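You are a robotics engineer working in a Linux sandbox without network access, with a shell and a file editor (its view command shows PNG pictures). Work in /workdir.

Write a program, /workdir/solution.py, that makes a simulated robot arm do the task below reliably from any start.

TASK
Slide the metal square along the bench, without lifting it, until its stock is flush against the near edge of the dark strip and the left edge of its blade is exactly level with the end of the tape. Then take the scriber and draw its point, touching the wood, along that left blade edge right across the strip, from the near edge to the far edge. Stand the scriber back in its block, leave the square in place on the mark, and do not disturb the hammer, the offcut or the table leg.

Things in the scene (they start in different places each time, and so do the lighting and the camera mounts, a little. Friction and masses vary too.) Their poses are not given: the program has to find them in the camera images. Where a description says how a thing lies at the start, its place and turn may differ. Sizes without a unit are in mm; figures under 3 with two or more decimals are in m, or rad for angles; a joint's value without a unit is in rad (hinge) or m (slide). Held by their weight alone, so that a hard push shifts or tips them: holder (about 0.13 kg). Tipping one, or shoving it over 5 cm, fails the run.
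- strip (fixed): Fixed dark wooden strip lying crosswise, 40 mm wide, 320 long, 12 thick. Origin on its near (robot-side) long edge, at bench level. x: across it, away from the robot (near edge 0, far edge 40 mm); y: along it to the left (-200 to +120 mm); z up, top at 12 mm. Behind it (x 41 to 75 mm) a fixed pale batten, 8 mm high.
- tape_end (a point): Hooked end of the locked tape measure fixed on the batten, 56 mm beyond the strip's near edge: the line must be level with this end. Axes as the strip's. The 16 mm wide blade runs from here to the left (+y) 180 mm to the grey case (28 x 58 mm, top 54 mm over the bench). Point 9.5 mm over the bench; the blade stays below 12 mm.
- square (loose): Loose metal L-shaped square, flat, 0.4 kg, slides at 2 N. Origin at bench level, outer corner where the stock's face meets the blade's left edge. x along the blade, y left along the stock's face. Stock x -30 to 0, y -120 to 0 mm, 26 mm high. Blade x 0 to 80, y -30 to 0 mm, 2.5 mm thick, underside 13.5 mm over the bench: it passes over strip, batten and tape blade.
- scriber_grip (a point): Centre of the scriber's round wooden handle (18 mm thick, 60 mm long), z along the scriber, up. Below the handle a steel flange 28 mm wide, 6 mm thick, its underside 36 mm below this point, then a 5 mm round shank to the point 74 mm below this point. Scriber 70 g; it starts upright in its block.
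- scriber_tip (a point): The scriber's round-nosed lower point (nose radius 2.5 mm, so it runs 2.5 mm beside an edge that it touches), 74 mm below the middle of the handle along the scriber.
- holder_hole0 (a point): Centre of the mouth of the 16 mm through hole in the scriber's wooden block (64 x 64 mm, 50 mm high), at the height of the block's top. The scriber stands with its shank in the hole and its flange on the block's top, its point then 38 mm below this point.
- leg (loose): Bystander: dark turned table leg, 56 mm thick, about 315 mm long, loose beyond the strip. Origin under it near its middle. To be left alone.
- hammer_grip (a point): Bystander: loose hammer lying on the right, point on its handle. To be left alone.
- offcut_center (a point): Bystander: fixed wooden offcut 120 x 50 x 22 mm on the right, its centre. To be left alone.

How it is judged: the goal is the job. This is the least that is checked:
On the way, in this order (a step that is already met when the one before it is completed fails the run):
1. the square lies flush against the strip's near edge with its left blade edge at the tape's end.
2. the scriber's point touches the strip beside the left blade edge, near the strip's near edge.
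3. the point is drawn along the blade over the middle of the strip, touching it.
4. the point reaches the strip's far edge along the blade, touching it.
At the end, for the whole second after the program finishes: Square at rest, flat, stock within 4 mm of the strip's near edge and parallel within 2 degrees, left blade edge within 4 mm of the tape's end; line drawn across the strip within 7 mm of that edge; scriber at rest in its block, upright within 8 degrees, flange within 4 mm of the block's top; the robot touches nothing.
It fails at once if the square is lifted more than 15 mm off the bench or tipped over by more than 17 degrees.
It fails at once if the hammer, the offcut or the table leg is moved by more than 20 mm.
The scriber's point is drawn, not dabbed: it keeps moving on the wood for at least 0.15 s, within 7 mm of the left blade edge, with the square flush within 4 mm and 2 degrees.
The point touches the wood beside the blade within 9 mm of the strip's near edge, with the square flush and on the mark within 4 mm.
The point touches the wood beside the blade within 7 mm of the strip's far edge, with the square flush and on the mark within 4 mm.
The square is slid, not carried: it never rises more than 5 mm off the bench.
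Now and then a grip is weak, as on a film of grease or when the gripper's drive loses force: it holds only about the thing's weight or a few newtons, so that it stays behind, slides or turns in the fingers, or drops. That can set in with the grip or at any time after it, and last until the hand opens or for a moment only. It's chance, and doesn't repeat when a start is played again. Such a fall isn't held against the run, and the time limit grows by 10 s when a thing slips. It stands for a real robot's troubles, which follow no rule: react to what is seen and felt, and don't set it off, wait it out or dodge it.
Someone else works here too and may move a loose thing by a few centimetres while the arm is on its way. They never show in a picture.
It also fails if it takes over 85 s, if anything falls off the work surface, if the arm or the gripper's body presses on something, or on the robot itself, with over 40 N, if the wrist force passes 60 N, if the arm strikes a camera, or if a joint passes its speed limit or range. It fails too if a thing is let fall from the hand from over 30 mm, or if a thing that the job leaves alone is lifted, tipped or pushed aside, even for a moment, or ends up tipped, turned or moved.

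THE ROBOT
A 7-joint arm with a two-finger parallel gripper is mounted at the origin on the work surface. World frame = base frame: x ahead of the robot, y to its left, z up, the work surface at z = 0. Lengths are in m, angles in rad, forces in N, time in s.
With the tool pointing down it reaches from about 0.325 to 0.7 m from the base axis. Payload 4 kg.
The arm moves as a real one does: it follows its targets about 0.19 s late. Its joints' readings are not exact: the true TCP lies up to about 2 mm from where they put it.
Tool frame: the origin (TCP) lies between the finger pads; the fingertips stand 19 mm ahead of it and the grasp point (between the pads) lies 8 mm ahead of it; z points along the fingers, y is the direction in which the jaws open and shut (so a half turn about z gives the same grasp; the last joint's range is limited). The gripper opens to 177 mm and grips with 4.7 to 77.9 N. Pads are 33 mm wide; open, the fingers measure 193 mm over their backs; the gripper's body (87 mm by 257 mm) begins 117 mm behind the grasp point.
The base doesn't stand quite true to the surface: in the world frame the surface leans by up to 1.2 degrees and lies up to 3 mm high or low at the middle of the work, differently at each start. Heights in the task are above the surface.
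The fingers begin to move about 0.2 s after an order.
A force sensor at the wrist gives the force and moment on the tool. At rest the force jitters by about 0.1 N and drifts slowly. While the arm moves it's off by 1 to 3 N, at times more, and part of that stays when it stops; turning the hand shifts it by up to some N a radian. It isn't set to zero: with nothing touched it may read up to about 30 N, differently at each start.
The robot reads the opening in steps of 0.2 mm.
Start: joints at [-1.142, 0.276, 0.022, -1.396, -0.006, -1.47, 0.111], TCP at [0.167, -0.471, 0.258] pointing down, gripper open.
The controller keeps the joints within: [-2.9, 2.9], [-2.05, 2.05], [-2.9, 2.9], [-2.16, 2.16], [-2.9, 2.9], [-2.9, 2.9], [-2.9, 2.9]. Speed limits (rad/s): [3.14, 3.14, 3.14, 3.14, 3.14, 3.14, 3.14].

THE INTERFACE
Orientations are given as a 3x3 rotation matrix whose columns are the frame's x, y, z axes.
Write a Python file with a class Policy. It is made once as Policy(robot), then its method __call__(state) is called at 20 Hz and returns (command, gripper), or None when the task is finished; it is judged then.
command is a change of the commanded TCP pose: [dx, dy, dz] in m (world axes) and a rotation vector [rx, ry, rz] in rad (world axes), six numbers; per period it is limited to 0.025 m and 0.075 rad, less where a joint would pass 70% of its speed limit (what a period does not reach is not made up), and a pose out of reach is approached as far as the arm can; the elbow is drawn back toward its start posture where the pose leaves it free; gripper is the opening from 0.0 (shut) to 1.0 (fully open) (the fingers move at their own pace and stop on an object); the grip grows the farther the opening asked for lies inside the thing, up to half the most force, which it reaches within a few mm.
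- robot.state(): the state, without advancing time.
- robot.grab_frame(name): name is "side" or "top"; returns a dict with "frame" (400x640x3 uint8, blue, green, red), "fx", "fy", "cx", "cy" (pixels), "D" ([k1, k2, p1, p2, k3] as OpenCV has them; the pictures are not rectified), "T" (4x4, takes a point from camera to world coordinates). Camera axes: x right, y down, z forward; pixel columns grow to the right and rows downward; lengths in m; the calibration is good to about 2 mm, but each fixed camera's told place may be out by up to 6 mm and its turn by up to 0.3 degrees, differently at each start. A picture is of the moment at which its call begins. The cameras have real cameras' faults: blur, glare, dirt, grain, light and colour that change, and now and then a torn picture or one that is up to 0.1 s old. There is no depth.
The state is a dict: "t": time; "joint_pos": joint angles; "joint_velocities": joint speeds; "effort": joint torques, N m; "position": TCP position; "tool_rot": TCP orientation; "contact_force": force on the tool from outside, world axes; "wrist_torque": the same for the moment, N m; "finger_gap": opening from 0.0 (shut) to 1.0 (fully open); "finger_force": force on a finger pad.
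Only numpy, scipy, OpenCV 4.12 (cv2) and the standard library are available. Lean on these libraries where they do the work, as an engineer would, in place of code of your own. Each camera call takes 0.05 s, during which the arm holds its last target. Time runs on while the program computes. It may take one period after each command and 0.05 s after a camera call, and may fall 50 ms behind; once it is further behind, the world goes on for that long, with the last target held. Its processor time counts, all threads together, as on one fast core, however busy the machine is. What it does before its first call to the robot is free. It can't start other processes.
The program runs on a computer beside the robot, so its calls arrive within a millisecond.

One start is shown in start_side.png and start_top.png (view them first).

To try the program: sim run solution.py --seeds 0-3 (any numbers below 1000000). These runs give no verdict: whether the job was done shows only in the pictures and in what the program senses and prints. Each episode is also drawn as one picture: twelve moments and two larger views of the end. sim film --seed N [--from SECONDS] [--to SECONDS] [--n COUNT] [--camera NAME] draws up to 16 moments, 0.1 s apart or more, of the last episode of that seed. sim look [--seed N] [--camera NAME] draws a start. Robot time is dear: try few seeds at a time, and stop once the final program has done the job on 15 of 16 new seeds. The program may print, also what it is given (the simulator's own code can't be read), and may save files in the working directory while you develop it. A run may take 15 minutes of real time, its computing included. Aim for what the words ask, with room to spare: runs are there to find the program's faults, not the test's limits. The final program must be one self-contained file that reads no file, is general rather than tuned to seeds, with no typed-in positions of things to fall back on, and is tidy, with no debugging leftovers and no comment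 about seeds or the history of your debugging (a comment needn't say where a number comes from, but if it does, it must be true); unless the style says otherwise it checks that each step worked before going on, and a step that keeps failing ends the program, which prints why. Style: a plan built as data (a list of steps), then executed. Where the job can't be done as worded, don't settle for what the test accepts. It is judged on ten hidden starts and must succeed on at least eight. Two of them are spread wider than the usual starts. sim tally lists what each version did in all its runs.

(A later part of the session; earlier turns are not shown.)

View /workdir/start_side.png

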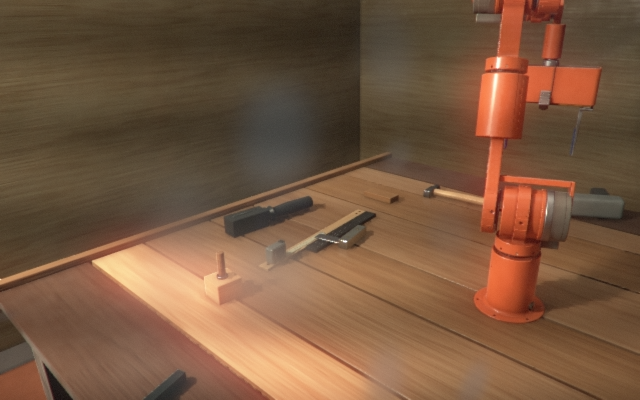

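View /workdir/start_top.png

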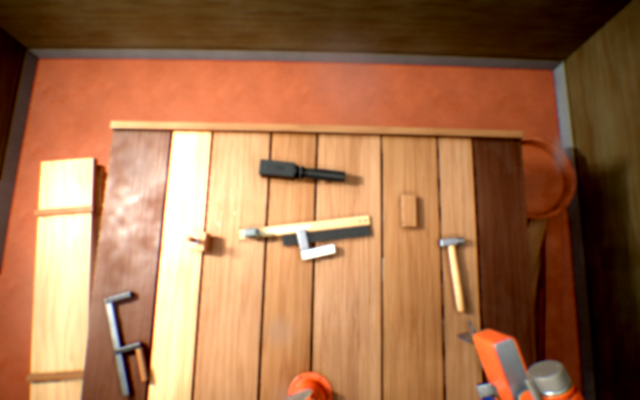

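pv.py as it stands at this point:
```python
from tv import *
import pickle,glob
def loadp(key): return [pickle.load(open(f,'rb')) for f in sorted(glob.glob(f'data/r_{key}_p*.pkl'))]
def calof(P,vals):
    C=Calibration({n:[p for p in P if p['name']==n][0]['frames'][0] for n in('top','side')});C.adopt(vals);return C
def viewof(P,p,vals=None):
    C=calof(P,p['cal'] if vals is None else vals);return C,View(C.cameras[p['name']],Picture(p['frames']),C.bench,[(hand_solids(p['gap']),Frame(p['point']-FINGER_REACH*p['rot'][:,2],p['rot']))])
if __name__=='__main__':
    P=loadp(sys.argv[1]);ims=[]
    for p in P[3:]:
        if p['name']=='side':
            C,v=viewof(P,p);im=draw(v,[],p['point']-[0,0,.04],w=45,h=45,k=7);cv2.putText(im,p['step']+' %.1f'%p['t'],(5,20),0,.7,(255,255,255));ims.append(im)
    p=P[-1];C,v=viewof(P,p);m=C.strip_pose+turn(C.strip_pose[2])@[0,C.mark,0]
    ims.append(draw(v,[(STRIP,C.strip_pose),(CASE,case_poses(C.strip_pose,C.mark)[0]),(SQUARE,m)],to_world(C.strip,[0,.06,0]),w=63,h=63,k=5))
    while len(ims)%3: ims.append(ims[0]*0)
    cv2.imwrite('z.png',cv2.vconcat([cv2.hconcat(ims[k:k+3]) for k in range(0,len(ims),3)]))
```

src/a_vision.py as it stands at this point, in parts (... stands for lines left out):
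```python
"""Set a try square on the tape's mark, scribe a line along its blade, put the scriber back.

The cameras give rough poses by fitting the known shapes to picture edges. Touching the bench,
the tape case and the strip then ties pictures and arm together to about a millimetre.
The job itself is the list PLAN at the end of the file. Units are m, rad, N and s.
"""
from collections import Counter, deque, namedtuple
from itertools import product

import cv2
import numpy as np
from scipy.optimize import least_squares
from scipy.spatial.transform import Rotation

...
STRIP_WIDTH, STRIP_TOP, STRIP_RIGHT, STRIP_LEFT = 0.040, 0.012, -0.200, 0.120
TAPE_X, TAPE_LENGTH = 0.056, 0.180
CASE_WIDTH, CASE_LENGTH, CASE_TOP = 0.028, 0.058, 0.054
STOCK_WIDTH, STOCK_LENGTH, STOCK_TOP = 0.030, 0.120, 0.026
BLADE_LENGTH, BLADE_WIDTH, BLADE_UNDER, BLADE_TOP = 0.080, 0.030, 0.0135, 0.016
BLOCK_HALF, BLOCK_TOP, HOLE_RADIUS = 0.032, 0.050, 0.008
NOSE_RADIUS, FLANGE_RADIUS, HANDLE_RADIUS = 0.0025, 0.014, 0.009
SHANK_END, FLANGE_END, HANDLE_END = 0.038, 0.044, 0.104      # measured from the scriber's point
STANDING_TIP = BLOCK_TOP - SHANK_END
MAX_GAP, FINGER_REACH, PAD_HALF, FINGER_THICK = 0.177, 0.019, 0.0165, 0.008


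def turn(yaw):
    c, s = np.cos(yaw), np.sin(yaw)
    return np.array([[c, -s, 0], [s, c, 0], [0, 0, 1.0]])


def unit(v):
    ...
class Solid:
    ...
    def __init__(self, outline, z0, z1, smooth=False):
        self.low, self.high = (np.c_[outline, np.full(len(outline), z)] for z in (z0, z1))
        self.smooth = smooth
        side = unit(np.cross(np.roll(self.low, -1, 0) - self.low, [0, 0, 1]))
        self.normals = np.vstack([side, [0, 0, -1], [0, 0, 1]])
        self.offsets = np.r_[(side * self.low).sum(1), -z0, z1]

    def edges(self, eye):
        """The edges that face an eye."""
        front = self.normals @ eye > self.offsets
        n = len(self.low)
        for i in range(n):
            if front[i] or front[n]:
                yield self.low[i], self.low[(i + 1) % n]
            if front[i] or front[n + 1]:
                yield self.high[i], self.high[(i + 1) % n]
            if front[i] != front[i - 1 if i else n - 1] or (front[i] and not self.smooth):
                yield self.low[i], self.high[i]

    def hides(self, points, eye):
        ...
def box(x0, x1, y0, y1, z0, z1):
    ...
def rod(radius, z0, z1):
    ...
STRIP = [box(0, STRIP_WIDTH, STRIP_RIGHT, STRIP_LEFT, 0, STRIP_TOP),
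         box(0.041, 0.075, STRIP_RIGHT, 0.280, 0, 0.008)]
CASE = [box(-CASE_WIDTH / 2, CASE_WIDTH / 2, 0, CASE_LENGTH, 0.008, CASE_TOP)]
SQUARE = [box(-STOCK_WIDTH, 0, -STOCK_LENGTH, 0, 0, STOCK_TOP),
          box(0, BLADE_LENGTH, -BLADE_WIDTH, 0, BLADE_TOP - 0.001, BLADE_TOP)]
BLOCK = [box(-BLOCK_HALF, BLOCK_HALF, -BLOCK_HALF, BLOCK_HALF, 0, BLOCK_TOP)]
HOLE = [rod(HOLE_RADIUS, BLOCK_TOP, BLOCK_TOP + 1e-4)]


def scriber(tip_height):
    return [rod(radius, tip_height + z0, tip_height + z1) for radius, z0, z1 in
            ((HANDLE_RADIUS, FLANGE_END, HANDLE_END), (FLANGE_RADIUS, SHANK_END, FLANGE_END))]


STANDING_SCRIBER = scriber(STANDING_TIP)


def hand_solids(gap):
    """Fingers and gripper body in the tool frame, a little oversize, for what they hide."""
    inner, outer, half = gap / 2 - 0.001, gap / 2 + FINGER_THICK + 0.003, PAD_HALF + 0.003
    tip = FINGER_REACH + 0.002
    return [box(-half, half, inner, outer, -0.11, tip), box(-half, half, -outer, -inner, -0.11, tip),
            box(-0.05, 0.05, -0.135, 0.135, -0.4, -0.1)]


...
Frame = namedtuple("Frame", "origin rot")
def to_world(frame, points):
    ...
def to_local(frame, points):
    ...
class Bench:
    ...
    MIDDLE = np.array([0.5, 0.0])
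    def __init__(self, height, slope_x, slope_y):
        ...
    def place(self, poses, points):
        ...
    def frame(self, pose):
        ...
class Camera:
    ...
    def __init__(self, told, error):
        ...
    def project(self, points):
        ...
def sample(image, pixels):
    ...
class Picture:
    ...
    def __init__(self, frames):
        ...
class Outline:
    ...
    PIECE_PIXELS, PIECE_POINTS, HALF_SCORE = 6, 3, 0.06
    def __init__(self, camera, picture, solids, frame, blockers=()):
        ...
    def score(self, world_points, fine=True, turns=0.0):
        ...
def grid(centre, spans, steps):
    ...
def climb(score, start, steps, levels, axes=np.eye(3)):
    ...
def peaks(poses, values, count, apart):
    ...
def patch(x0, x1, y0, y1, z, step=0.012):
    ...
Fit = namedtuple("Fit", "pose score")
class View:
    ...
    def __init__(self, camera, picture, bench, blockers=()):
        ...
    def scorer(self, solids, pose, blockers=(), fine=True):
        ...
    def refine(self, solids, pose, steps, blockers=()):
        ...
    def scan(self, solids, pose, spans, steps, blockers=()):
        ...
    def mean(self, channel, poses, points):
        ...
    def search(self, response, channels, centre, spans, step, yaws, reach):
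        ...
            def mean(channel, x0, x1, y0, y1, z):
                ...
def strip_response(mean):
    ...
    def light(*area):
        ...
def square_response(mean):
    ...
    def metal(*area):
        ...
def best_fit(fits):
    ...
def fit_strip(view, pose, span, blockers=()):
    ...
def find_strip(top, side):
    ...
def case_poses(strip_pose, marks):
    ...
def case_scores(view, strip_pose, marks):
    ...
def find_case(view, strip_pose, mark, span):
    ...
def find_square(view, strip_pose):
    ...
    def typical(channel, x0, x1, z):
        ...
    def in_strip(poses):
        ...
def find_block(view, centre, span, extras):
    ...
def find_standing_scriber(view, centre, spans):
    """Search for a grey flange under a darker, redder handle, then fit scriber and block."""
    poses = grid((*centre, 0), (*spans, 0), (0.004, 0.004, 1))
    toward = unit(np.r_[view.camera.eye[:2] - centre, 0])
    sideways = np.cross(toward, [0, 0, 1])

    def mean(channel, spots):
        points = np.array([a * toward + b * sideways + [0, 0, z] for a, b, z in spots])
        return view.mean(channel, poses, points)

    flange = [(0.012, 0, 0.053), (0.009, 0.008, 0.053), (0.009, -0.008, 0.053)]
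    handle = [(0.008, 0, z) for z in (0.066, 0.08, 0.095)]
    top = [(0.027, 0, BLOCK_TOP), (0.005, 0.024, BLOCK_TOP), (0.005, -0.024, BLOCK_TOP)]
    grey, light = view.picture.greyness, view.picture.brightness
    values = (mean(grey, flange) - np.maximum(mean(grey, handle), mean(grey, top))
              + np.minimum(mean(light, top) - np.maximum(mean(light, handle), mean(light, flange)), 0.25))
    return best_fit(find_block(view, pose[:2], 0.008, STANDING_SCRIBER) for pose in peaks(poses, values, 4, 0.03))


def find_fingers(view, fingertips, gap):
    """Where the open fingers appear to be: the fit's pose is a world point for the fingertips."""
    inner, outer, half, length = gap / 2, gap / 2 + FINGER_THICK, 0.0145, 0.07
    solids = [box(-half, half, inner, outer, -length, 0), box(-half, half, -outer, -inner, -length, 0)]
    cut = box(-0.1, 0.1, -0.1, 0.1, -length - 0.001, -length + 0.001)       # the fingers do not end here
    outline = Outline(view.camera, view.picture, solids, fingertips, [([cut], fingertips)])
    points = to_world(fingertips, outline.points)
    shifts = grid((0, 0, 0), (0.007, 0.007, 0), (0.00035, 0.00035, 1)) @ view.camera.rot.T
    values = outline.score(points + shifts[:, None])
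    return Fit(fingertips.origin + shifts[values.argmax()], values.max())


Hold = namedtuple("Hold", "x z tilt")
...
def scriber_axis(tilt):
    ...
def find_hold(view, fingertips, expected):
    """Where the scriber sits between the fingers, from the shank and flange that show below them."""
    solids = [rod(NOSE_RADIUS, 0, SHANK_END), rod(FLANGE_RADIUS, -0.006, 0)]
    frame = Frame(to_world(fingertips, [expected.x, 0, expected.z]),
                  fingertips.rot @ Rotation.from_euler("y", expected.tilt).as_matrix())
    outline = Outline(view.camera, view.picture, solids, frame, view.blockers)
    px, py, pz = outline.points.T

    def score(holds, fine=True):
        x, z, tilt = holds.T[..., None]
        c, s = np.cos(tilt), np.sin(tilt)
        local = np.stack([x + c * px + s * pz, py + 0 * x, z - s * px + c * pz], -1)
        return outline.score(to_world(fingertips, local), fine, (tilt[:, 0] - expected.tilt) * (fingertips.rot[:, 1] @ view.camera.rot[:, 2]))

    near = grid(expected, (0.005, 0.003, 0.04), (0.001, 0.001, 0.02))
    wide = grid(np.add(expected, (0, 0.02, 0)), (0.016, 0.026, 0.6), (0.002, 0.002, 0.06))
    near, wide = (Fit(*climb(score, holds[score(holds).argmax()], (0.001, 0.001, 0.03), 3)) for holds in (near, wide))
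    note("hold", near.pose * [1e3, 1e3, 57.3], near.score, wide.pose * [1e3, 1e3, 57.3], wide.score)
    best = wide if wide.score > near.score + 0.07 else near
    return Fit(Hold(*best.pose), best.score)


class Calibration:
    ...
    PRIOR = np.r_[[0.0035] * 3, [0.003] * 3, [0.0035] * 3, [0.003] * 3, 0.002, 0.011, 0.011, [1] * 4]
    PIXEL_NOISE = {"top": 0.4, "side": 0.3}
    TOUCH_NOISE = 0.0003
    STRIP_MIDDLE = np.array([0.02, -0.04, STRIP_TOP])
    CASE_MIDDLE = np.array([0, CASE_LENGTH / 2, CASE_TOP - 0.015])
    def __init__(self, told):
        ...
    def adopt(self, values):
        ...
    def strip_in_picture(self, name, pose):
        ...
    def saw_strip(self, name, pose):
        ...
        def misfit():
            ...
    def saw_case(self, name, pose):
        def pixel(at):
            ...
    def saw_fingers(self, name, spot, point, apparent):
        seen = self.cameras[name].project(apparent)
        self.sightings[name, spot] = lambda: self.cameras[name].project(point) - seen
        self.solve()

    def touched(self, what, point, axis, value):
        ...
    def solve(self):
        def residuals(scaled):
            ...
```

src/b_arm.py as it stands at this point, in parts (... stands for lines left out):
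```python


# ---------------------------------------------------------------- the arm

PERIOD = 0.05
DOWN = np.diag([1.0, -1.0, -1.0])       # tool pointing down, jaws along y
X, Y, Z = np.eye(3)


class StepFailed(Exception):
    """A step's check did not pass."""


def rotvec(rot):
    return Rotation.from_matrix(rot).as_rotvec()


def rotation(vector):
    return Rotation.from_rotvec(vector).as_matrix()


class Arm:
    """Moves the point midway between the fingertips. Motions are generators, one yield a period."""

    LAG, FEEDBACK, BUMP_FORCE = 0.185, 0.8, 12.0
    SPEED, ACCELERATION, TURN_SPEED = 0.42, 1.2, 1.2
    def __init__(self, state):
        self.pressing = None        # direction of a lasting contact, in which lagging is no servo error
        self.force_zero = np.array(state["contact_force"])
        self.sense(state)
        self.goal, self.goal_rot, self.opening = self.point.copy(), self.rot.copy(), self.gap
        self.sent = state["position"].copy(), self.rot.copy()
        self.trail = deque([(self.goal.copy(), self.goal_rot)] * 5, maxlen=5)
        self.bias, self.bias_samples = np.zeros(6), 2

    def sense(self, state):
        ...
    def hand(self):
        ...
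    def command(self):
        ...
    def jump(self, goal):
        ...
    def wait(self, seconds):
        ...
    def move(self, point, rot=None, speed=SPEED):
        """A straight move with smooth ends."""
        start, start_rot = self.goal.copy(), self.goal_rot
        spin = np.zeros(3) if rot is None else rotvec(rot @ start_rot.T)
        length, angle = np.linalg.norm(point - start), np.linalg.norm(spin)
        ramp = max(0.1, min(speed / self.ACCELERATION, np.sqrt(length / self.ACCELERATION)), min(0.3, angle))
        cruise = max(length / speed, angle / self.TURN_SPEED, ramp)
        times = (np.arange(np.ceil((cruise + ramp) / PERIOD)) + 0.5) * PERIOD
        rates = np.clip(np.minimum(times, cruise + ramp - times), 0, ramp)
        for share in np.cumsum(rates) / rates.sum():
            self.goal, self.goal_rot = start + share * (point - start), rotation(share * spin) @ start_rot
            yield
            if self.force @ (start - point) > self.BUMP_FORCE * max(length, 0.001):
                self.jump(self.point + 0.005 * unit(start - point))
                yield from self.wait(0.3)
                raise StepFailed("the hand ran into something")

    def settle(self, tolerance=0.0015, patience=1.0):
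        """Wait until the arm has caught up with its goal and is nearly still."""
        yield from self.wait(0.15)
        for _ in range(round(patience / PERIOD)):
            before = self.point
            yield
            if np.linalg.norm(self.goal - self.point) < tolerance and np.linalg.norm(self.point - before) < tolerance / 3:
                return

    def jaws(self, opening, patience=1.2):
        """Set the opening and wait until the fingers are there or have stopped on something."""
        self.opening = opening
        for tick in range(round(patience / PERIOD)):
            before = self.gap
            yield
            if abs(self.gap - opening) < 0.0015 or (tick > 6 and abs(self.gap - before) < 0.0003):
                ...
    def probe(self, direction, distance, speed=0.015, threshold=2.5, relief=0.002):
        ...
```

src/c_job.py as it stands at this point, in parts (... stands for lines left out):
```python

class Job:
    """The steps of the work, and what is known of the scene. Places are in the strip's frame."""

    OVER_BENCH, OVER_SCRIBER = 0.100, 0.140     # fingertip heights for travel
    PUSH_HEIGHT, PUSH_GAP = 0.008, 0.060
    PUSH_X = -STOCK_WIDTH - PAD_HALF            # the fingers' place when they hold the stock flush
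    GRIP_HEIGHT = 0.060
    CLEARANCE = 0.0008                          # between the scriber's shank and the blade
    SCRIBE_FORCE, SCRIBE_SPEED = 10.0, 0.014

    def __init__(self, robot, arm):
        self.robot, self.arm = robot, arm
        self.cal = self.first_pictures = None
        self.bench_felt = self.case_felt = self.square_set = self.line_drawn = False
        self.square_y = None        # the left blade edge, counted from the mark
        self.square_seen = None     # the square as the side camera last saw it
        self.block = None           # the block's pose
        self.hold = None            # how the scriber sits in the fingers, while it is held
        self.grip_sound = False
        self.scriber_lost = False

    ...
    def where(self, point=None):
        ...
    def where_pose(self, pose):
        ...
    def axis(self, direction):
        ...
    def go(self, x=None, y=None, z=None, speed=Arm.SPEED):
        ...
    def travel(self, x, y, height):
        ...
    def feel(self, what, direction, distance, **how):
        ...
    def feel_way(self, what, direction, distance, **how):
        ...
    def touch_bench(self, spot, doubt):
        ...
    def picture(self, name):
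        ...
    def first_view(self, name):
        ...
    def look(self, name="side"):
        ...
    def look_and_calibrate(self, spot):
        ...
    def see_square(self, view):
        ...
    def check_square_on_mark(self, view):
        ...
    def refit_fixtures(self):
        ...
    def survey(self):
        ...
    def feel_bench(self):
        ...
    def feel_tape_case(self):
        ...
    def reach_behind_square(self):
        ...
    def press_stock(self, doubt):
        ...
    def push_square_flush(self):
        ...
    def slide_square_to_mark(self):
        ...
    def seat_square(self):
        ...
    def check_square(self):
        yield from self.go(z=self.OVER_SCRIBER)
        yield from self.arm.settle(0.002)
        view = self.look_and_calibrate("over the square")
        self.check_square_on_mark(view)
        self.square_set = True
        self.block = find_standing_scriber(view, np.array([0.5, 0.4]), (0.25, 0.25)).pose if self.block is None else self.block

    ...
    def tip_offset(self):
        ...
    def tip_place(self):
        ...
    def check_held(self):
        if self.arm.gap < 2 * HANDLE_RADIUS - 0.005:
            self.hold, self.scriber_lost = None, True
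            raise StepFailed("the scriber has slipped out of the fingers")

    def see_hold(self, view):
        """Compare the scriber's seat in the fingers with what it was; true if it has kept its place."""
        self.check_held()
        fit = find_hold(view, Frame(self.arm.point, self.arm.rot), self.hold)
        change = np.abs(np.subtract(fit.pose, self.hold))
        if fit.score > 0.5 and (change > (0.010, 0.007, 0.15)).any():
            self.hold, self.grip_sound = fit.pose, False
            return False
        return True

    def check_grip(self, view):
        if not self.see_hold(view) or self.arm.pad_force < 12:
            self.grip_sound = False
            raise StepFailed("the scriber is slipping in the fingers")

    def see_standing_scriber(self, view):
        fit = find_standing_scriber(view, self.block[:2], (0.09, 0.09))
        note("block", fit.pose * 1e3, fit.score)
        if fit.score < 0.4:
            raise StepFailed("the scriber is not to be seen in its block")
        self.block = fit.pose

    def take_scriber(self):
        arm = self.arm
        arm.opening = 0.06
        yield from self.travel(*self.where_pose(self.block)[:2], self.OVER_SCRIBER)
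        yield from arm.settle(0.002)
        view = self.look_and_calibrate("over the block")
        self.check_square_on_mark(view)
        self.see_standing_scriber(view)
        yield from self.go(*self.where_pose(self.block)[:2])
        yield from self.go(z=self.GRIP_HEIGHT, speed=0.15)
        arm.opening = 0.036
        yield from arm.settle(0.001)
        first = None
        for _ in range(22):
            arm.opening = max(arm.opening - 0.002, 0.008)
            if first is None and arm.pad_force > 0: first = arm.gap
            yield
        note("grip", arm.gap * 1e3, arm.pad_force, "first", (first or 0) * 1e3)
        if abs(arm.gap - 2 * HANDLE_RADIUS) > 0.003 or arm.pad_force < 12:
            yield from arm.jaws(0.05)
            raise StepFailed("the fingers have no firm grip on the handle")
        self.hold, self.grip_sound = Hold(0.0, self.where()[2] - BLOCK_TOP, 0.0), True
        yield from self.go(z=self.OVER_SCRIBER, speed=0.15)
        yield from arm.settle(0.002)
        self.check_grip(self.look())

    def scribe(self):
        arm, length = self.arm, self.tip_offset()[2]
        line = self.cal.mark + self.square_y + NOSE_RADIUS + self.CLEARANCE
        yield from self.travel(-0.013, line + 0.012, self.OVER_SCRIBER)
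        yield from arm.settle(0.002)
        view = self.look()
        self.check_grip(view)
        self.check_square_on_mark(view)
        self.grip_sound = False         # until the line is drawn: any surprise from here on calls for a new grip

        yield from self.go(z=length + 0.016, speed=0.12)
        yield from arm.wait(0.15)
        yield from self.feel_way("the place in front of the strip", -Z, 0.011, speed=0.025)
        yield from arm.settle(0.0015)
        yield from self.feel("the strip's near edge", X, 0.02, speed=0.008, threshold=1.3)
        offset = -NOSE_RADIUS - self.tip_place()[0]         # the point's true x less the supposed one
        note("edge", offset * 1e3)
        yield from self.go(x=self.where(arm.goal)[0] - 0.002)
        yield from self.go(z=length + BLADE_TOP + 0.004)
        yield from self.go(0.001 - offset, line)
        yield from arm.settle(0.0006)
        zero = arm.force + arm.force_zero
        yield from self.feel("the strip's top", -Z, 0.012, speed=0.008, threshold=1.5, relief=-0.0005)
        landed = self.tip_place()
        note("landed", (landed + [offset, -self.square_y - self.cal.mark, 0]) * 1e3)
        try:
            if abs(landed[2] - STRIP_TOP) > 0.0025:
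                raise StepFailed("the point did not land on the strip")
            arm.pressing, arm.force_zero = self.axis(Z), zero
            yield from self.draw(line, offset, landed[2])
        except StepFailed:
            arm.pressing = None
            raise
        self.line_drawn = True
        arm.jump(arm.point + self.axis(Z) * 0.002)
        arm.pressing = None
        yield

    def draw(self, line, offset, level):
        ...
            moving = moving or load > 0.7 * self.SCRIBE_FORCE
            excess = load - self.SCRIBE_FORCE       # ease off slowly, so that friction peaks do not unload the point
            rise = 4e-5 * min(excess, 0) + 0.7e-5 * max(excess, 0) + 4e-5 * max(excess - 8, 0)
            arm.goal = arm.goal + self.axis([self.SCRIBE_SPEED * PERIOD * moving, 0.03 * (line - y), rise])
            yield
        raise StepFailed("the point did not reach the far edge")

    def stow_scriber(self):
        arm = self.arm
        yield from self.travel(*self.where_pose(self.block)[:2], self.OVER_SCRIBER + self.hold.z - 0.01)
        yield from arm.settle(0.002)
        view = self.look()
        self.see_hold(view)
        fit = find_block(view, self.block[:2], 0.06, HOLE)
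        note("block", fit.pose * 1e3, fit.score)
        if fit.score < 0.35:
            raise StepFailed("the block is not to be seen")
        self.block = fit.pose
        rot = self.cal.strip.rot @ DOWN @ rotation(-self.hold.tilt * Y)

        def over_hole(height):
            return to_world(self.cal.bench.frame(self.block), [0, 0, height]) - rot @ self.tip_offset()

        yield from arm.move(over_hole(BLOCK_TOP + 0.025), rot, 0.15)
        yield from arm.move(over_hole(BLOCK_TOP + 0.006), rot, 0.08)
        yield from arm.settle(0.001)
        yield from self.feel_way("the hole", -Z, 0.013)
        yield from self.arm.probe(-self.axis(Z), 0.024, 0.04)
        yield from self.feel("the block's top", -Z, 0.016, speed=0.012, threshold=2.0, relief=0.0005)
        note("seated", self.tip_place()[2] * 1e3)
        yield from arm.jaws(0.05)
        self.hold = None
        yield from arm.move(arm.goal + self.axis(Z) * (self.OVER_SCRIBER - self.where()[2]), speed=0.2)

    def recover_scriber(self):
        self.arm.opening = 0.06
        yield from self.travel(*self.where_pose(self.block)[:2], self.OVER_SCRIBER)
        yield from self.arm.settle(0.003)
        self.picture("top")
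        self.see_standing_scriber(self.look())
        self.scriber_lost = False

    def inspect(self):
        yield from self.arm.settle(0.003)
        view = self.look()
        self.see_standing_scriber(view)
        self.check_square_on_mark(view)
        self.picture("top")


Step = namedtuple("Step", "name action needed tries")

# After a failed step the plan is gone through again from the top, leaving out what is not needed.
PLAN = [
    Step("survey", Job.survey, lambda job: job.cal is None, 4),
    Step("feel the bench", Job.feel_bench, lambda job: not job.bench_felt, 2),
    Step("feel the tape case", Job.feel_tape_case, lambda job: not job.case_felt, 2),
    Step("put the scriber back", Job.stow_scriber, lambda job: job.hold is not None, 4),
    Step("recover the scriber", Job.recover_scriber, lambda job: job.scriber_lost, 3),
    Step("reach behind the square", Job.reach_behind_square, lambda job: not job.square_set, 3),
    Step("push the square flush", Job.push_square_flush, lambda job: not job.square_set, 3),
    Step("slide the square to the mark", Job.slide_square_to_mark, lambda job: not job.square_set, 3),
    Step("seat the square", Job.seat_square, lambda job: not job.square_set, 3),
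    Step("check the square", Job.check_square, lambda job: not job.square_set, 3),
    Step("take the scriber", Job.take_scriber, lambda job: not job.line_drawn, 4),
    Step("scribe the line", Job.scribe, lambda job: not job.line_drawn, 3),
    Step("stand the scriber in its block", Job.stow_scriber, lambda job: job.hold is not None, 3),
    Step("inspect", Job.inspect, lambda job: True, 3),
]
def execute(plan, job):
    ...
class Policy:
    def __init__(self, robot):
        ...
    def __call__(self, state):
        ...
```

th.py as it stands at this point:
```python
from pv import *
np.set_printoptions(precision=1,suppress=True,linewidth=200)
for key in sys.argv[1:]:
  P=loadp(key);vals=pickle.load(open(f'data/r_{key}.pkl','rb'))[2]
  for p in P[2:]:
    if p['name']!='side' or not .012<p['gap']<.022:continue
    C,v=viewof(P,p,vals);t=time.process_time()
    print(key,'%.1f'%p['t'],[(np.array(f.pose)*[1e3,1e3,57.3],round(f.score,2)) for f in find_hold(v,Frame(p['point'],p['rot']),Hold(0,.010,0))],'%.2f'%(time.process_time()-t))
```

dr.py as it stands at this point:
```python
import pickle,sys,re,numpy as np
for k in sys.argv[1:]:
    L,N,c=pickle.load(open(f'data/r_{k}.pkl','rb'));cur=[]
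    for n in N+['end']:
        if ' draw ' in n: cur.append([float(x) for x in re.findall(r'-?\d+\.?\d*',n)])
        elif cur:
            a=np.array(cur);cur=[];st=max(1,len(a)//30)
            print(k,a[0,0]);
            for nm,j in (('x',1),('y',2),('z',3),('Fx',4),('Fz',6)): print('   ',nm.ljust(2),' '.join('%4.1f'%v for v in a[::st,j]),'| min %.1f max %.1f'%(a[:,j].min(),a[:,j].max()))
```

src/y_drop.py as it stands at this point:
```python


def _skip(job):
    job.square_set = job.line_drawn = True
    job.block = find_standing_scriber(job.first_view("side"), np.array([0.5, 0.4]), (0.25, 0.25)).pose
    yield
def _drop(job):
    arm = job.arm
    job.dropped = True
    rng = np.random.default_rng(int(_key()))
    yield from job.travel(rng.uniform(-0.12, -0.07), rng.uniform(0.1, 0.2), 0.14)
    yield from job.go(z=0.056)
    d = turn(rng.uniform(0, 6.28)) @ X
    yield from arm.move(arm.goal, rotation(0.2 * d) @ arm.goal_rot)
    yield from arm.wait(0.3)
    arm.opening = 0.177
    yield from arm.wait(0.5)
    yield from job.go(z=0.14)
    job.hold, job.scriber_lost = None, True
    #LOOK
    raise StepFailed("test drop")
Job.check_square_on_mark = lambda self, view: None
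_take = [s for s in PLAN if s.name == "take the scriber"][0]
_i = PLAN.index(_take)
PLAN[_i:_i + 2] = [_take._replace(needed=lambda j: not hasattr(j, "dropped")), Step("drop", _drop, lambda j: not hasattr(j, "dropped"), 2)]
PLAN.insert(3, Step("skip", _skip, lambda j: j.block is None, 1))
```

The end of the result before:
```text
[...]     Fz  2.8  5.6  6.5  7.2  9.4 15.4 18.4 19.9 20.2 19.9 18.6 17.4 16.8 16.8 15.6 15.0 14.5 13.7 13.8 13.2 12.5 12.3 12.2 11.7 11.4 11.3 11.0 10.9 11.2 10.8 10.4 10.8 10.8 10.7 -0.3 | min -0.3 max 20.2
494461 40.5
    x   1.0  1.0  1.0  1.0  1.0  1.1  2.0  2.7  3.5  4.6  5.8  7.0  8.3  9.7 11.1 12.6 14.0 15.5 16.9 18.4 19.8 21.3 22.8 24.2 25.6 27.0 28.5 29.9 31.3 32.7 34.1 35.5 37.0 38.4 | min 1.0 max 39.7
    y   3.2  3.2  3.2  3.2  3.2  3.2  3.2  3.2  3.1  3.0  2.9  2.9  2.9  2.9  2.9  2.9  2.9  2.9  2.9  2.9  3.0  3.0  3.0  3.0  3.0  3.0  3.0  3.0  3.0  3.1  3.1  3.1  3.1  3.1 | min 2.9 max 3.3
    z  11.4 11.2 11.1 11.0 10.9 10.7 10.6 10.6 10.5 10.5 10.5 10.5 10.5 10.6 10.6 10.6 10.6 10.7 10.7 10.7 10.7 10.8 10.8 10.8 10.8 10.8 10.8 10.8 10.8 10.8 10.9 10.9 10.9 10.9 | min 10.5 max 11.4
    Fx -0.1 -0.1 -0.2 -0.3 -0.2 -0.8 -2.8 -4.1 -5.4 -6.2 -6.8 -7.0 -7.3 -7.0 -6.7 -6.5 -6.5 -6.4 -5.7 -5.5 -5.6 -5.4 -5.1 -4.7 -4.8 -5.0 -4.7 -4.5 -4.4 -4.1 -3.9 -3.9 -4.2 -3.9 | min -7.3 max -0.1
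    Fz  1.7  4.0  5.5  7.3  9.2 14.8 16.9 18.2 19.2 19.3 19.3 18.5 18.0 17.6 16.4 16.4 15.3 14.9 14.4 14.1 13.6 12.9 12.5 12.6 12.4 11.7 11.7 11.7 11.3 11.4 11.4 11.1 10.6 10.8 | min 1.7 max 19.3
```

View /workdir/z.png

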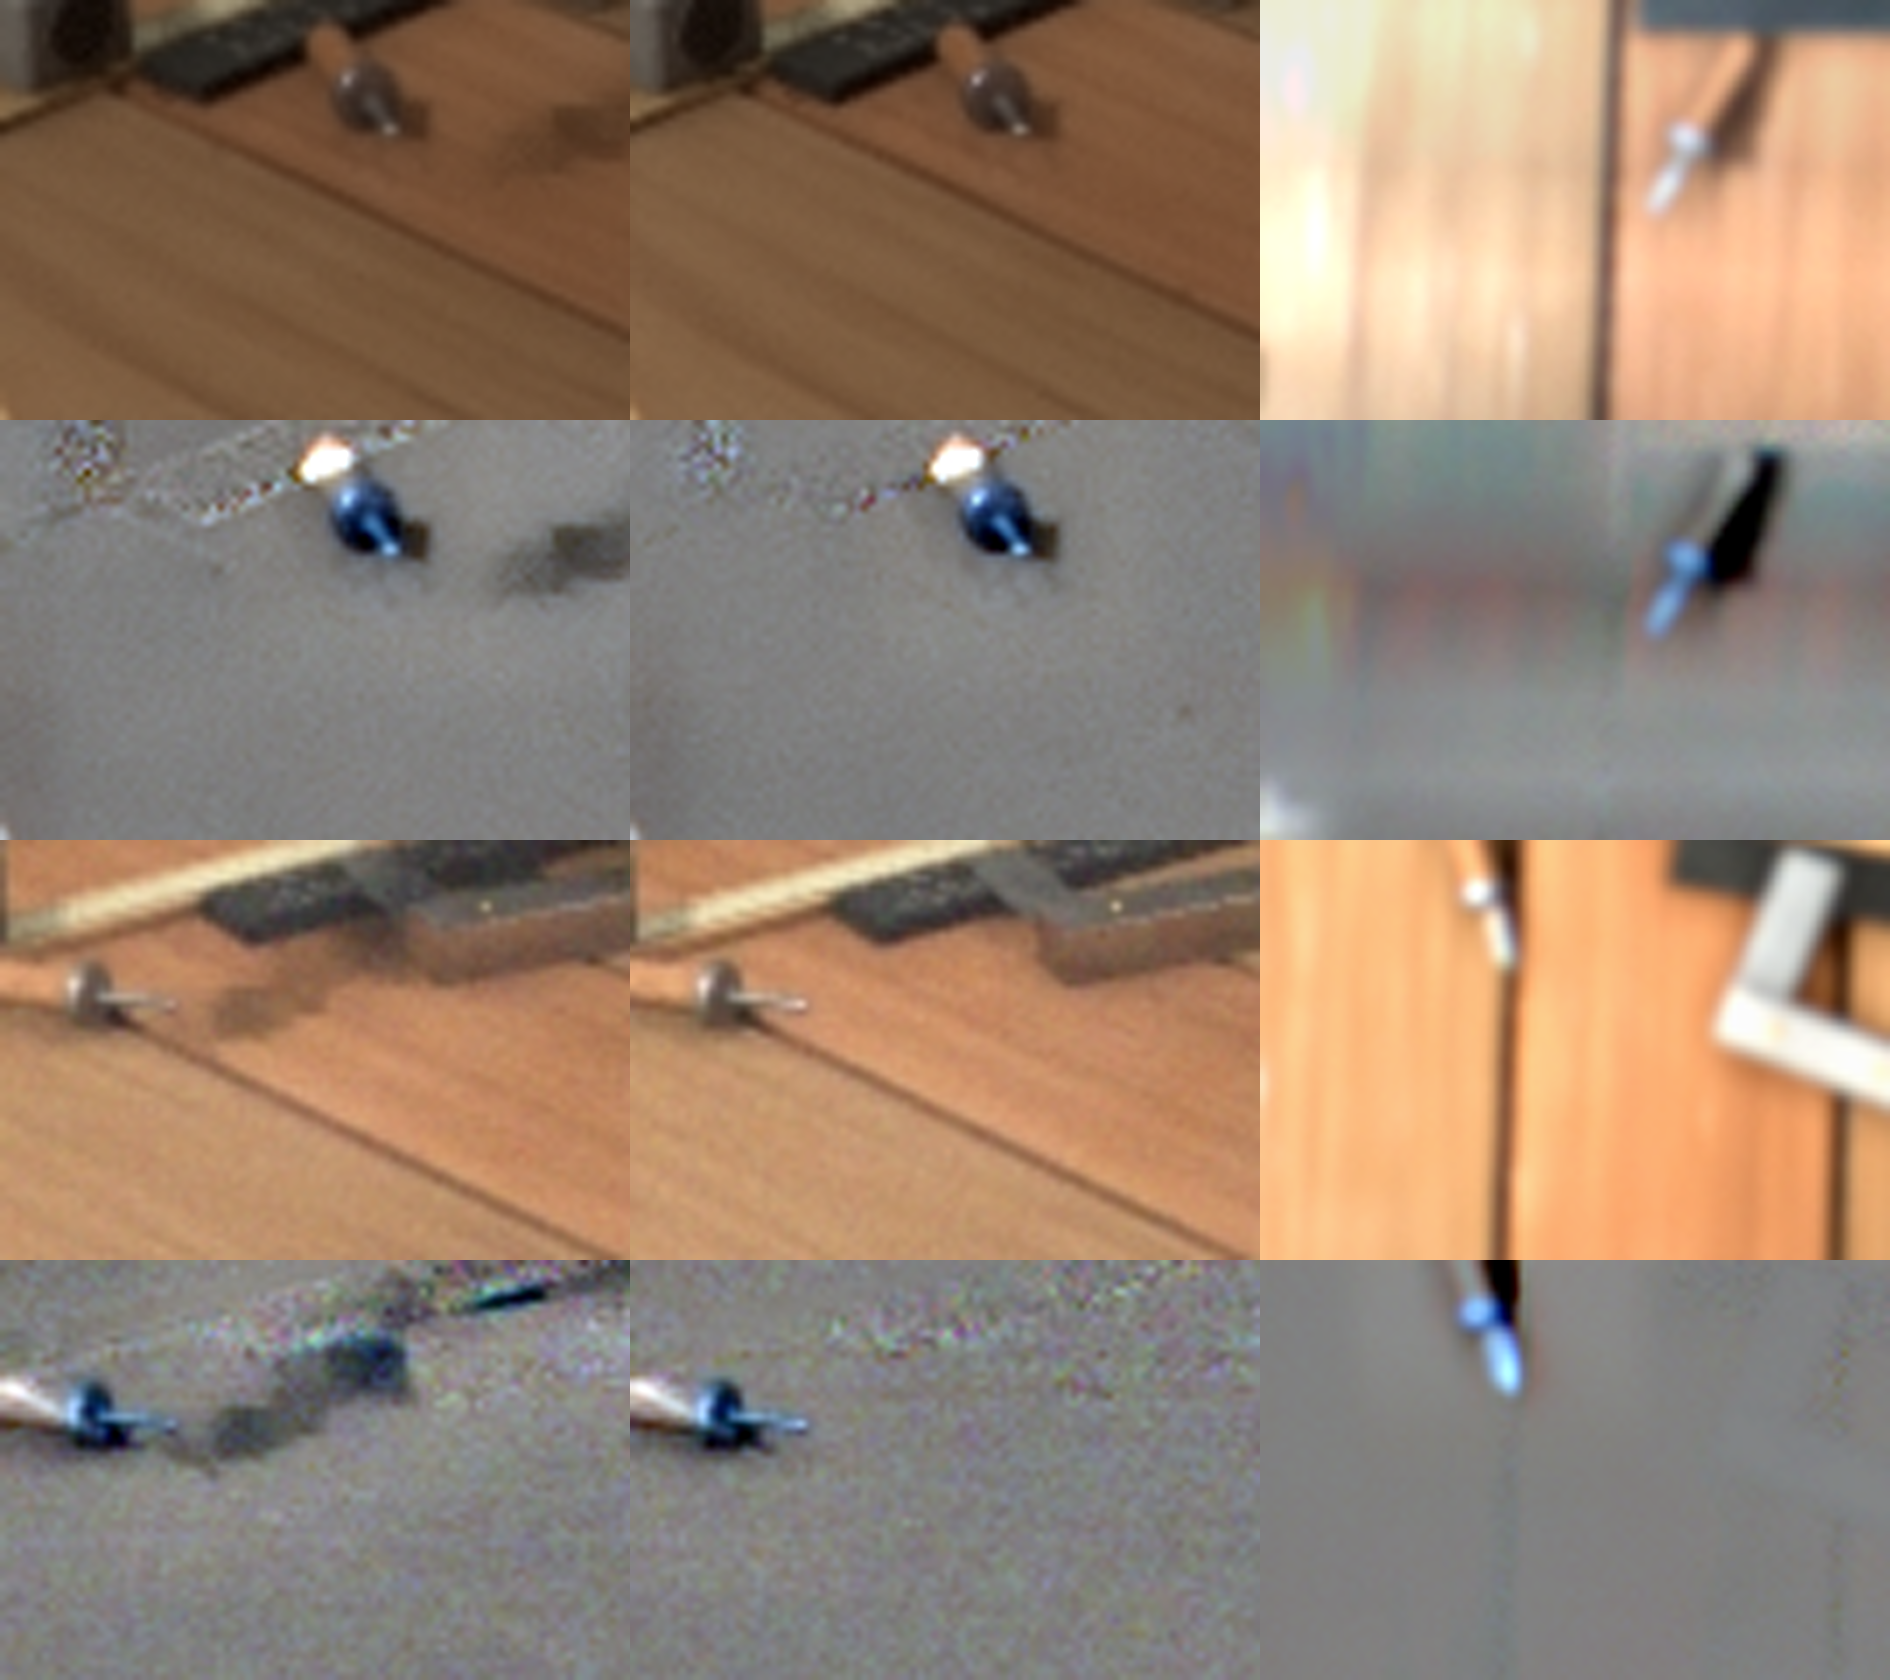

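```bash
cd /workdir; python3 - <<'E'
def rep(a,b):
    global s
    assert a in s,a
    s=s.replace(a,b)
def between(a,b,new):
    global s
    i=s.index(a);j=s.index(b,i);s=s[:i]+new+s[j:]
s=open('src/a_vision.py').read()
between("    inner, outer, half, length =","    outline = Outline(view.camera, view.picture, solids, fingertips",'''    inner, outer = gap / 2, gap / 2 + FINGER_THICK
    half, root, end = 0.0145, -0.07, -0.0017        # in pictures the fingers look a little narrower and shorter
    solids = [box(-half, half, inner, outer, root, end), box(-half, half, -outer, -inner, root, end)]
    cut = box(-0.1, 0.1, -0.1, 0.1, root - 0.001, root + 0.001)     # hides the edges where the model is cut off
''')
rep("self.cameras[name].project(point) - seen","(self.cameras[name].project(point) - seen) / 1.3")
between("    return best_fit(find_block(view, pose[:2], 0.008","def find_fingers",'''    fit = best_fit(find_block(view, pose[:2], 0.008, STANDING_SCRIBER) for pose in peaks(poses, values, 4, 0.03))
    on_block = [(BLOCK, view.bench.frame(fit.pose))]
    scriber_alone = view.refine(STANDING_SCRIBER, fit.pose, (0.002, 0.002, 0), on_block)
    hole_alone = view.refine(HOLE, fit.pose, (0.001, 0.001, 0))
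    note("standing", fit.score, scriber_alone.score, hole_alone.score, (scriber_alone.pose - fit.pose)[:2] * 1e3)
    return fit, scriber_alone


def find_lying_scriber(views, before, ignore, centre, spans):
    """The fallen scriber's flange and the heading of its point, from steel that was not there before."""
    gains = []
    for view, old in zip(views, before):
        gain = cv2.GaussianBlur(view.picture.greyness - old.greyness, (0, 0), 0.8)
        gain = (gain - cv2.blur(gain, (31, 31))) * np.clip(np.minimum(old.image[..., 2], view.picture.image[..., 2]) / 60, 0, 1)
        for solids, frame in ignore:
            for solid in solids:
                corners = view.camera.project(to_world(frame, np.vstack([solid.low, solid.high])))
                hull = cv2.convexHull(np.round(corners).astype(np.int32))
                cv2.fillConvexPoly(gain, hull, 0)
                cv2.polylines(gain, [hull], True, 0, 4)
        gains.append(np.clip(gain, 0, 0.6))

    def steel(poses, points):
        return sum(np.sqrt(view.mean(gain, poses, points) + 0.01) for view, gain in zip(views, gains))

    flange = np.array([[0, y, FLANGE_RADIUS] for y in (-0.009, 0, 0.009)])
    shank = np.array([[x, 0, FLANGE_RADIUS] for x in (0.012, 0.02, 0.028, 0.035)])
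    places = grid((*centre, 0), (*spans, 0), (0.005, 0.005, 1))
    fits = []
    for place in peaks(places, steel(places, flange), 5, 0.02):
        poses = grid(place, (0.012, 0.012, np.pi), (0.003, 0.003, np.pi / 16))
        values = steel(poses, flange) + steel(poses, shank) - 0.5 * steel(poses, shank * [-1.5, 1, 1])
        for pose in peaks(poses, values, 2, 0.008):
            each = [view.refine(LYING_SCRIBER, pose, (0.003, 0.003, 0.08)) for view in views]
            weights = [fit.score ** 2 + 1e-9 for fit in each]
            colour = steel(pose, flange)[0] + steel(pose, shank)[0]
            fits.append(Fit(np.average([fit.pose for fit in each], 0, weights),
                            np.mean([fit.score for fit in each]) + 0.3 * colour))
    note("lying", [(np.round(f.pose * [1e3, 1e3, 57.3]).tolist(), round(float(f.score), 2)) for f in sorted(fits, key=lambda f: -f.score)[:4]])
    return best_fit(fits)


''')
rep('''    def edges(self, eye):''','''    def moved(self, rot, shift):
        other = copy(self)
        other.low, other.high = self.low @ rot.T + shift, self.high @ rot.T + shift
        other.normals = self.normals @ rot.T
        other.offsets = self.offsets + other.normals @ shift
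        return other

    def edges(self, eye):''')
rep("from itertools","from copy import copy\nfrom itertools")
between("def scriber(tip_height)","def hand_solids",'''# The scriber's own frame lies in the flange's underside, with z toward the point.
HANDLE, FLANGE, SHANK = rod(HANDLE_RADIUS, -0.066, -0.006), rod(FLANGE_RADIUS, -0.006, 0), rod(NOSE_RADIUS, 0, SHANK_LENGTH)
STANDING_SCRIBER = [part.moved(DOWN, BLOCK_TOP * Z) for part in (HANDLE, FLANGE)]
LYING_PITCH = 0.08          # resting on the flange's rim and the handle's end
LYING_SCRIBER = [part.moved(rotation((np.pi / 2 - LYING_PITCH) * Y), FLANGE_RADIUS * Z) for part in (HANDLE, FLANGE, SHANK)]


''')
between("SHANK_END, FLANGE_END","MAX_GAP","SHANK_LENGTH = 0.038\n")
rep("solids = [rod(NOSE_RADIUS, 0, SHANK_END), rod(FLANGE_RADIUS, -0.006, 0)]\n    ","")
rep('Rotation.from_euler("y", expected.tilt).as_matrix())\n    outline = Outline(view.camera, view.picture, solids,','rotation(expected.tilt * Y))\n    outline = Outline(view.camera, view.picture, [SHANK, FLANGE],')
rep("def turn(yaw):",'''X, Y, Z = np.eye(3)
DOWN = np.diag([1.0, -1.0, -1.0])       # z pointing down; for the tool, jaws along y


def rotvec(rot):
    return Rotation.from_matrix(rot).as_rotvec()


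def rotation(vector):
    return Rotation.from_rotvec(vector).as_matrix()


def turn(yaw):''')
rep("np.add(expected, (0, 0.02, 0)), (0.016, 0.026, 0.6)","np.add(expected, (0, 0.02 * np.cos(expected.tilt), 0)), (0.016, 0.026, 0.6)")
open('src/a_vision.py','w').write(s)

s=open('src/b_arm.py').read()
between("DOWN = ","\n\nclass StepFailed","")
between("def rotvec","class Arm","")
between("    def move(","            yield\n            if self.force",'''    def move(self, point, rot=None, speed=SPEED, swing=0.0):
        """A straight move with smooth ends; `swing` is the part of the turn made about the vertical."""
        start, start_rot = self.goal.copy(), self.goal_rot
        spin = np.zeros(3) if rot is None else rotvec((turn(swing) @ start_rot).T @ rot)
        length, angle = np.linalg.norm(point - start), np.hypot(np.linalg.norm(spin), swing)
        ramp = max(0.1, min(speed / self.ACCELERATION, np.sqrt(length / self.ACCELERATION)), min(0.3, angle))
        cruise = max(length / speed, angle / self.TURN_SPEED, ramp)
        times = (np.arange(np.ceil((cruise + ramp) / PERIOD)) + 0.5) * PERIOD
        rates = np.clip(np.minimum(times, cruise + ramp - times), 0, ramp)
        for share in np.cumsum(rates) / rates.sum():
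            self.goal = start + share * (point - start)
            self.goal_rot = turn(share * swing) @ start_rot @ rotation(share * spin)
''')
rep('''np.linalg.norm(self.point - before) < tolerance / 3:
                return
''','''np.linalg.norm(self.point - before) < tolerance / 3:
                return
        if np.linalg.norm(self.goal - self.point) > 0.005:      # part of a move was cut by the joints' limits
            note("resync", (self.goal - self.point) * 1e3)
            goal, goal_rot, rot = self.goal, self.goal_rot, rotation(self.bias[3:]) @ self.rot
            self.goal_rot, self.sent = self.rot, (self.point + self.bias[:3] - FINGER_REACH * rot[:, 2], rot)
            self.jump(self.point)
            yield from self.move(goal, goal_rot, 0.1)
            yield from self.wait(0.5)
''')
rep("        self.trail = deque","        self.home = self.goal, self.goal_rot\n        self.trail = deque")
open('src/b_arm.py','w').write(s)

s=open('src/c_job.py').read()
s=s.replace("SHANK_END","SHANK_LENGTH")
rep("SCRIBE_SPEED = 10.0","SCRIBE_SPEED = 9.0")
rep("        self.grip_sound = False\n        self.scriber_lost","        self.hold_yaw = 0.0         # the hand's heading while it stands the scriber in the block\n        self.grip_sound = False\n        self.scriber_lost")
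rep("(0.25, 0.25)).pose if","(0.25, 0.25))[0].pose if")
between("    def see_standing_scriber","    def take_scriber",'''    def see_standing_scriber(self, view):
        block, scriber = find_standing_scriber(view, self.block[:2], (0.09, 0.09))
        note("block", block.pose * 1e3)
        self.scriber_lost = block.score < 0.4 or scriber.score < 0.45
        if self.scriber_lost:
            raise StepFailed("the scriber is not to be seen in its block")
        self.block = block.pose

''')
rep("self.hold, self.grip_sound = Hold(0.0, self.where()[2] - BLOCK_TOP, 0.0), True","self.hold, self.hold_yaw = Hold(0.0, self.where()[2] - BLOCK_TOP, 0.0), 0.0")
between("    def stow_scriber","    def inspect",'''    def over_hole(self, height, aside=(0, 0)):
        """The hand's pose that holds the scriber upright with its point at a height in the hole's axis."""
        rot = self.cal.strip.rot @ turn(self.hold_yaw) @ DOWN @ rotation(-self.hold.tilt * Y)
        hole = to_world(self.cal.bench.frame(self.block), height * Z)
        return hole + self.axis([*aside, 0]) - rot @ self.tip_offset(), rot

    def stow_scriber(self):
        arm, down = self.arm, -self.axis(Z)
        yield from arm.move(arm.goal - down * max(self.CARRY_HEIGHT - self.tip_place()[2], 0))
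        yield from arm.move(*self.over_hole(self.CARRY_HEIGHT))
        yield from arm.settle(0.002)
        view = self.look()
        self.see_hold(view)
        fit = find_block(view, self.block[:2], 0.06, HOLE)
        note("block", fit.pose * 1e3, fit.score)
        if fit.score < 0.35:
            raise StepFailed("the block is not to be seen")
        self.block = fit.pose
        yield from arm.move(*self.over_hole(BLOCK_TOP + 0.03), 0.15)
        for aside in ((0, 0), (0.005, -0.003), (-0.005, 0.003), (0.003, 0.005), (-0.003, -0.005)):
            yield from arm.move(*self.over_hole(BLOCK_TOP + 0.008, aside), 0.08)
            yield from arm.settle(0.0012)
            self.check_held()
            if (yield from arm.probe(down, 0.016, 0.018, 2.0, relief=0.008)) is None:
                break
            yield from arm.wait(0.25)
        else:
            raise StepFailed("the point did not find the hole")
        if (yield from arm.probe(down, 0.021, 0.035)) is None:
            yield from self.feel("the block's top", -Z, 0.02, speed=0.014, threshold=2.0, relief=0.0005)
        note("seated", self.tip_place()[2] * 1e3, aside)
        yield from arm.jaws(0.05)
        self.hold = None
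        yield from arm.move(arm.goal - down * (self.OVER_SCRIBER - self.where()[2]), speed=0.2)

    def look_for_scriber(self):
        """See whether the scriber has stayed in its block."""
        self.arm.opening = 0.06
        yield from self.arm.move(self.arm.goal + self.axis(Z) * max(self.OVER_SCRIBER - self.where()[2], 0))
        yield from self.arm.wait(0.4)
        with suppress(StepFailed):
            self.see_standing_scriber(self.look())

    def pick_up_scriber(self):
        """Take the fallen scriber by its handle with the hand leaning, then swing it upright."""
        arm, cal = self.arm, self.cal
        arm.opening = 0.044
        yield from arm.move(*arm.home)
        yield from arm.wait(0.2)
        views = [self.look(name) for name in self.first_pictures]
        known = [(SQUARE, cal.bench.frame(self.square_seen)), (BLOCK, cal.bench.frame(self.block))]
        fit = find_lying_scriber(views, self.first_pictures.values(), known, (0.52, 0.17), (0.22, 0.45))
        if fit.score < 0.7:
            self.scriber_lost = False
            raise StepFailed("the scriber is not to be seen on the bench")
        bearing = np.arctan2(fit.pose[1], fit.pose[0])
        heading = bearing + np.clip((fit.pose[2] - bearing + np.pi) % (2 * np.pi) - np.pi, -2.7, 2.7)
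        rot = cal.bench.rot @ turn(heading) @ DOWN @ rotation(self.PICK_LEAN * Y)
        lying = cal.bench.frame(fit.pose)
        above = to_world(lying, [-0.032, 0, self.OVER_SCRIBER + 0.02])
        yield from arm.move(above, rot, swing=heading - np.arctan2(arm.home[1][1, 0], arm.home[1][0, 0]))
        yield from arm.move(to_world(lying, [-0.032, 0, 0.04]), speed=0.2)
        yield from arm.settle(0.003)
        yield from self.feel("the bench", -Z, 0.045, speed=0.025)
        yield from arm.wait(0.15)
        yield from arm.jaws(0.008)
        note("picked", arm.gap * 1e3, arm.pad_force, self.where() * 1e3)
        if abs(arm.gap - 2 * HANDLE_RADIUS) > 0.003:
            yield from arm.jaws(0.044)
            raise StepFailed("the fingers did not close on the handle")
        x, _, z = to_local(Frame(arm.point, arm.rot), to_world(lying, FLANGE_RADIUS * Z))
        self.hold, self.scriber_lost = Hold(x, z, np.pi / 2 + LYING_PITCH - self.PICK_LEAN), False
        final = np.arctan2(self.block[1], self.block[0]) - 1.9      # the wrist lies to the right and a little inward
        self.hold_yaw = final - cal.strip_pose[2]
        yield from arm.move(above)
        point, rot = self.over_hole(self.CARRY_HEIGHT + 0.02)
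        yield from arm.move(point, rot, 0.25, swing=final - heading)

''')
rep("    GRIP_HEIGHT = 0.060\n","    GRIP_HEIGHT, CARRY_HEIGHT = 0.060, 0.092    # of the fingertips at the handle; of the carried point\n    PICK_LEAN = 0.35                            # of the hand when it picks up a fallen scriber\n")
between('    Step("put the scriber back"','    Step("reach behind','''    Step("look for the scriber", Job.look_for_scriber, lambda job: job.scriber_lost, 1),
    Step("pick up the scriber", Job.pick_up_scriber, lambda job: job.scriber_lost, 3),
    Step("put the scriber back", Job.stow_scriber, lambda job: job.hold is not None, 4),
''')
# a held scriber is always put back after a failure, so no separate flag is needed
rep("        self.grip_sound = False\n        self.scriber_lost","        self.scriber_lost")
rep("self.hold, self.grip_sound = fit.pose, False","self.hold = fit.pose")
rep("            self.grip_sound = False\n","")
between("        self.grip_sound = False         # until","\n        yield from self.go(z=length + 0.016","")
open('src/c_job.py','w').write(s)
E
sed -i 's/^from copy import/from contextlib import suppress\nfrom copy import/' src/a_vision.py; sed -i 's/(0.25, 0.25)).pose/(0.25, 0.25))[0].pose/' src/y_drop.py
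cat > tl2.py <<'E'
from pv import *
import glob,re
rows=[]
for key in ('755667','035914'):
    P=loadp(key);V=[viewof(P,p)[1] for p in (P[-1],P[-2])];C=viewof(P,P[-1])[0];t=time.process_time()
    f=find_lying_scriber(V,[Picture(P[0]['frames']),Picture(P[1]['frames'])],[],(.52,.17),(.22,.45));print(time.process_time()-t)
    rows.append(np.hstack([draw(v,[(LYING_SCRIBER,f.pose)],[*f.pose[:2],0],w=45,h=30,k=7) for v in V]))
cv2.imwrite('z.png',np.vstack(rows))
import a_vision
for key in '539129 404475 433794 005649 969167 383143 494461 900512'.split():
    P=loadp(key);L,N,vals=pickle.load(open(f'data/r_{key}.pkl','rb'));b=[float(x)/1e3 for x in re.findall(r'-?\d+\.?\d*',[n for n in N if ' block [' in n][0])[1:3]]
    out=[];a_vision.note=lambda *a:out.append('%.2f/%.2f/%.2f'%a[1:4])
    for p in P[3:10]:
        if p['name']=='side': out.append('H' if p['hold'] else 'S');find_standing_scriber(viewof(P,p)[1],np.array(b),(.09,.09))
    print(key,*out)
E
python3 tl2.py
```

View /workdir/z.png

```text
lying [([525.0, 134.0, 151.0], 1.33), ([526.0, 136.0, 155.0], 1.33), ([525.0, 136.0, 164.0], 1.26), ([531.0, 133.0, 139.0], 1.19)]
0.30117438799999996
lying [([589.0, 190.0, -162.0], 1.37), ([586.0, 187.0, -172.0], 1.34), ([587.0, 187.0, -172.0], 1.32), ([594.0, 190.0, 10.0], 1.19)]
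0.24115641899999996
539129 S 0.65/0.71/0.77 S 0.65/0.71/0.77 S 0.67/0.74/0.77 H 0.43/0.30/0.86 H 0.43/0.26/0.86 H 0.43/0.32/0.86 S 0.65/0.70/0.78
404475 S 0.68/0.71/0.73 S 0.68/0.71/0.73 S 0.67/0.77/0.72 H 0.42/0.36/0.39 H 0.38/0.43/0.68 H 0.41/0.50/0.73 S 0.64/0.66/0.71
433794 S 0.50/0.54/0.61 S 0.50/0.54/0.62 S 0.52/0.60/0.61 H 0.35/0.26/0.81 H 0.35/0.23/0.81 H 0.35/0.22/0.81 S 0.53/0.61/0.70
005649 S 0.57/0.58/0.67 S 0.59/0.61/0.69 S 0.61/0.67/0.66 H 0.36/0.29/0.79 H 0.38/0.29/0.82 S 0.54/0.69/0.55 H 0.28/0.46/0.48
969167 S 0.69/0.69/0.74 S 0.71/0.69/0.76 S 0.70/0.69/0.72 H 0.50/0.35/0.91 H 0.50/0.27/0.91 H 0.50/0.29/0.91 S 0.69/0.72/0.65
383143 S 0.68/0.70/0.56 S 0.68/0.72/0.73 H 0.50/0.35/0.91 H 0.51/0.30/0.91 H 0.51/0.33/0.91 S 0.71/0.73/0.71
494461 S 0.59/0.62/0.66 S 0.59/0.66/0.67 H 0.39/0.28/0.85 H 0.35/0.17/0.82 H 0.39/0.26/0.84 S 0.60/0.68/0.66
900512 S 0.71/0.74/0.71 S 0.71/0.73/0.71 S 0.71/0.75/0.69 H 0.50/0.37/0.91 H 0.52/0.30/0.91 H 0.50/0.36/0.91 S 0.70/0.75/0.76
```

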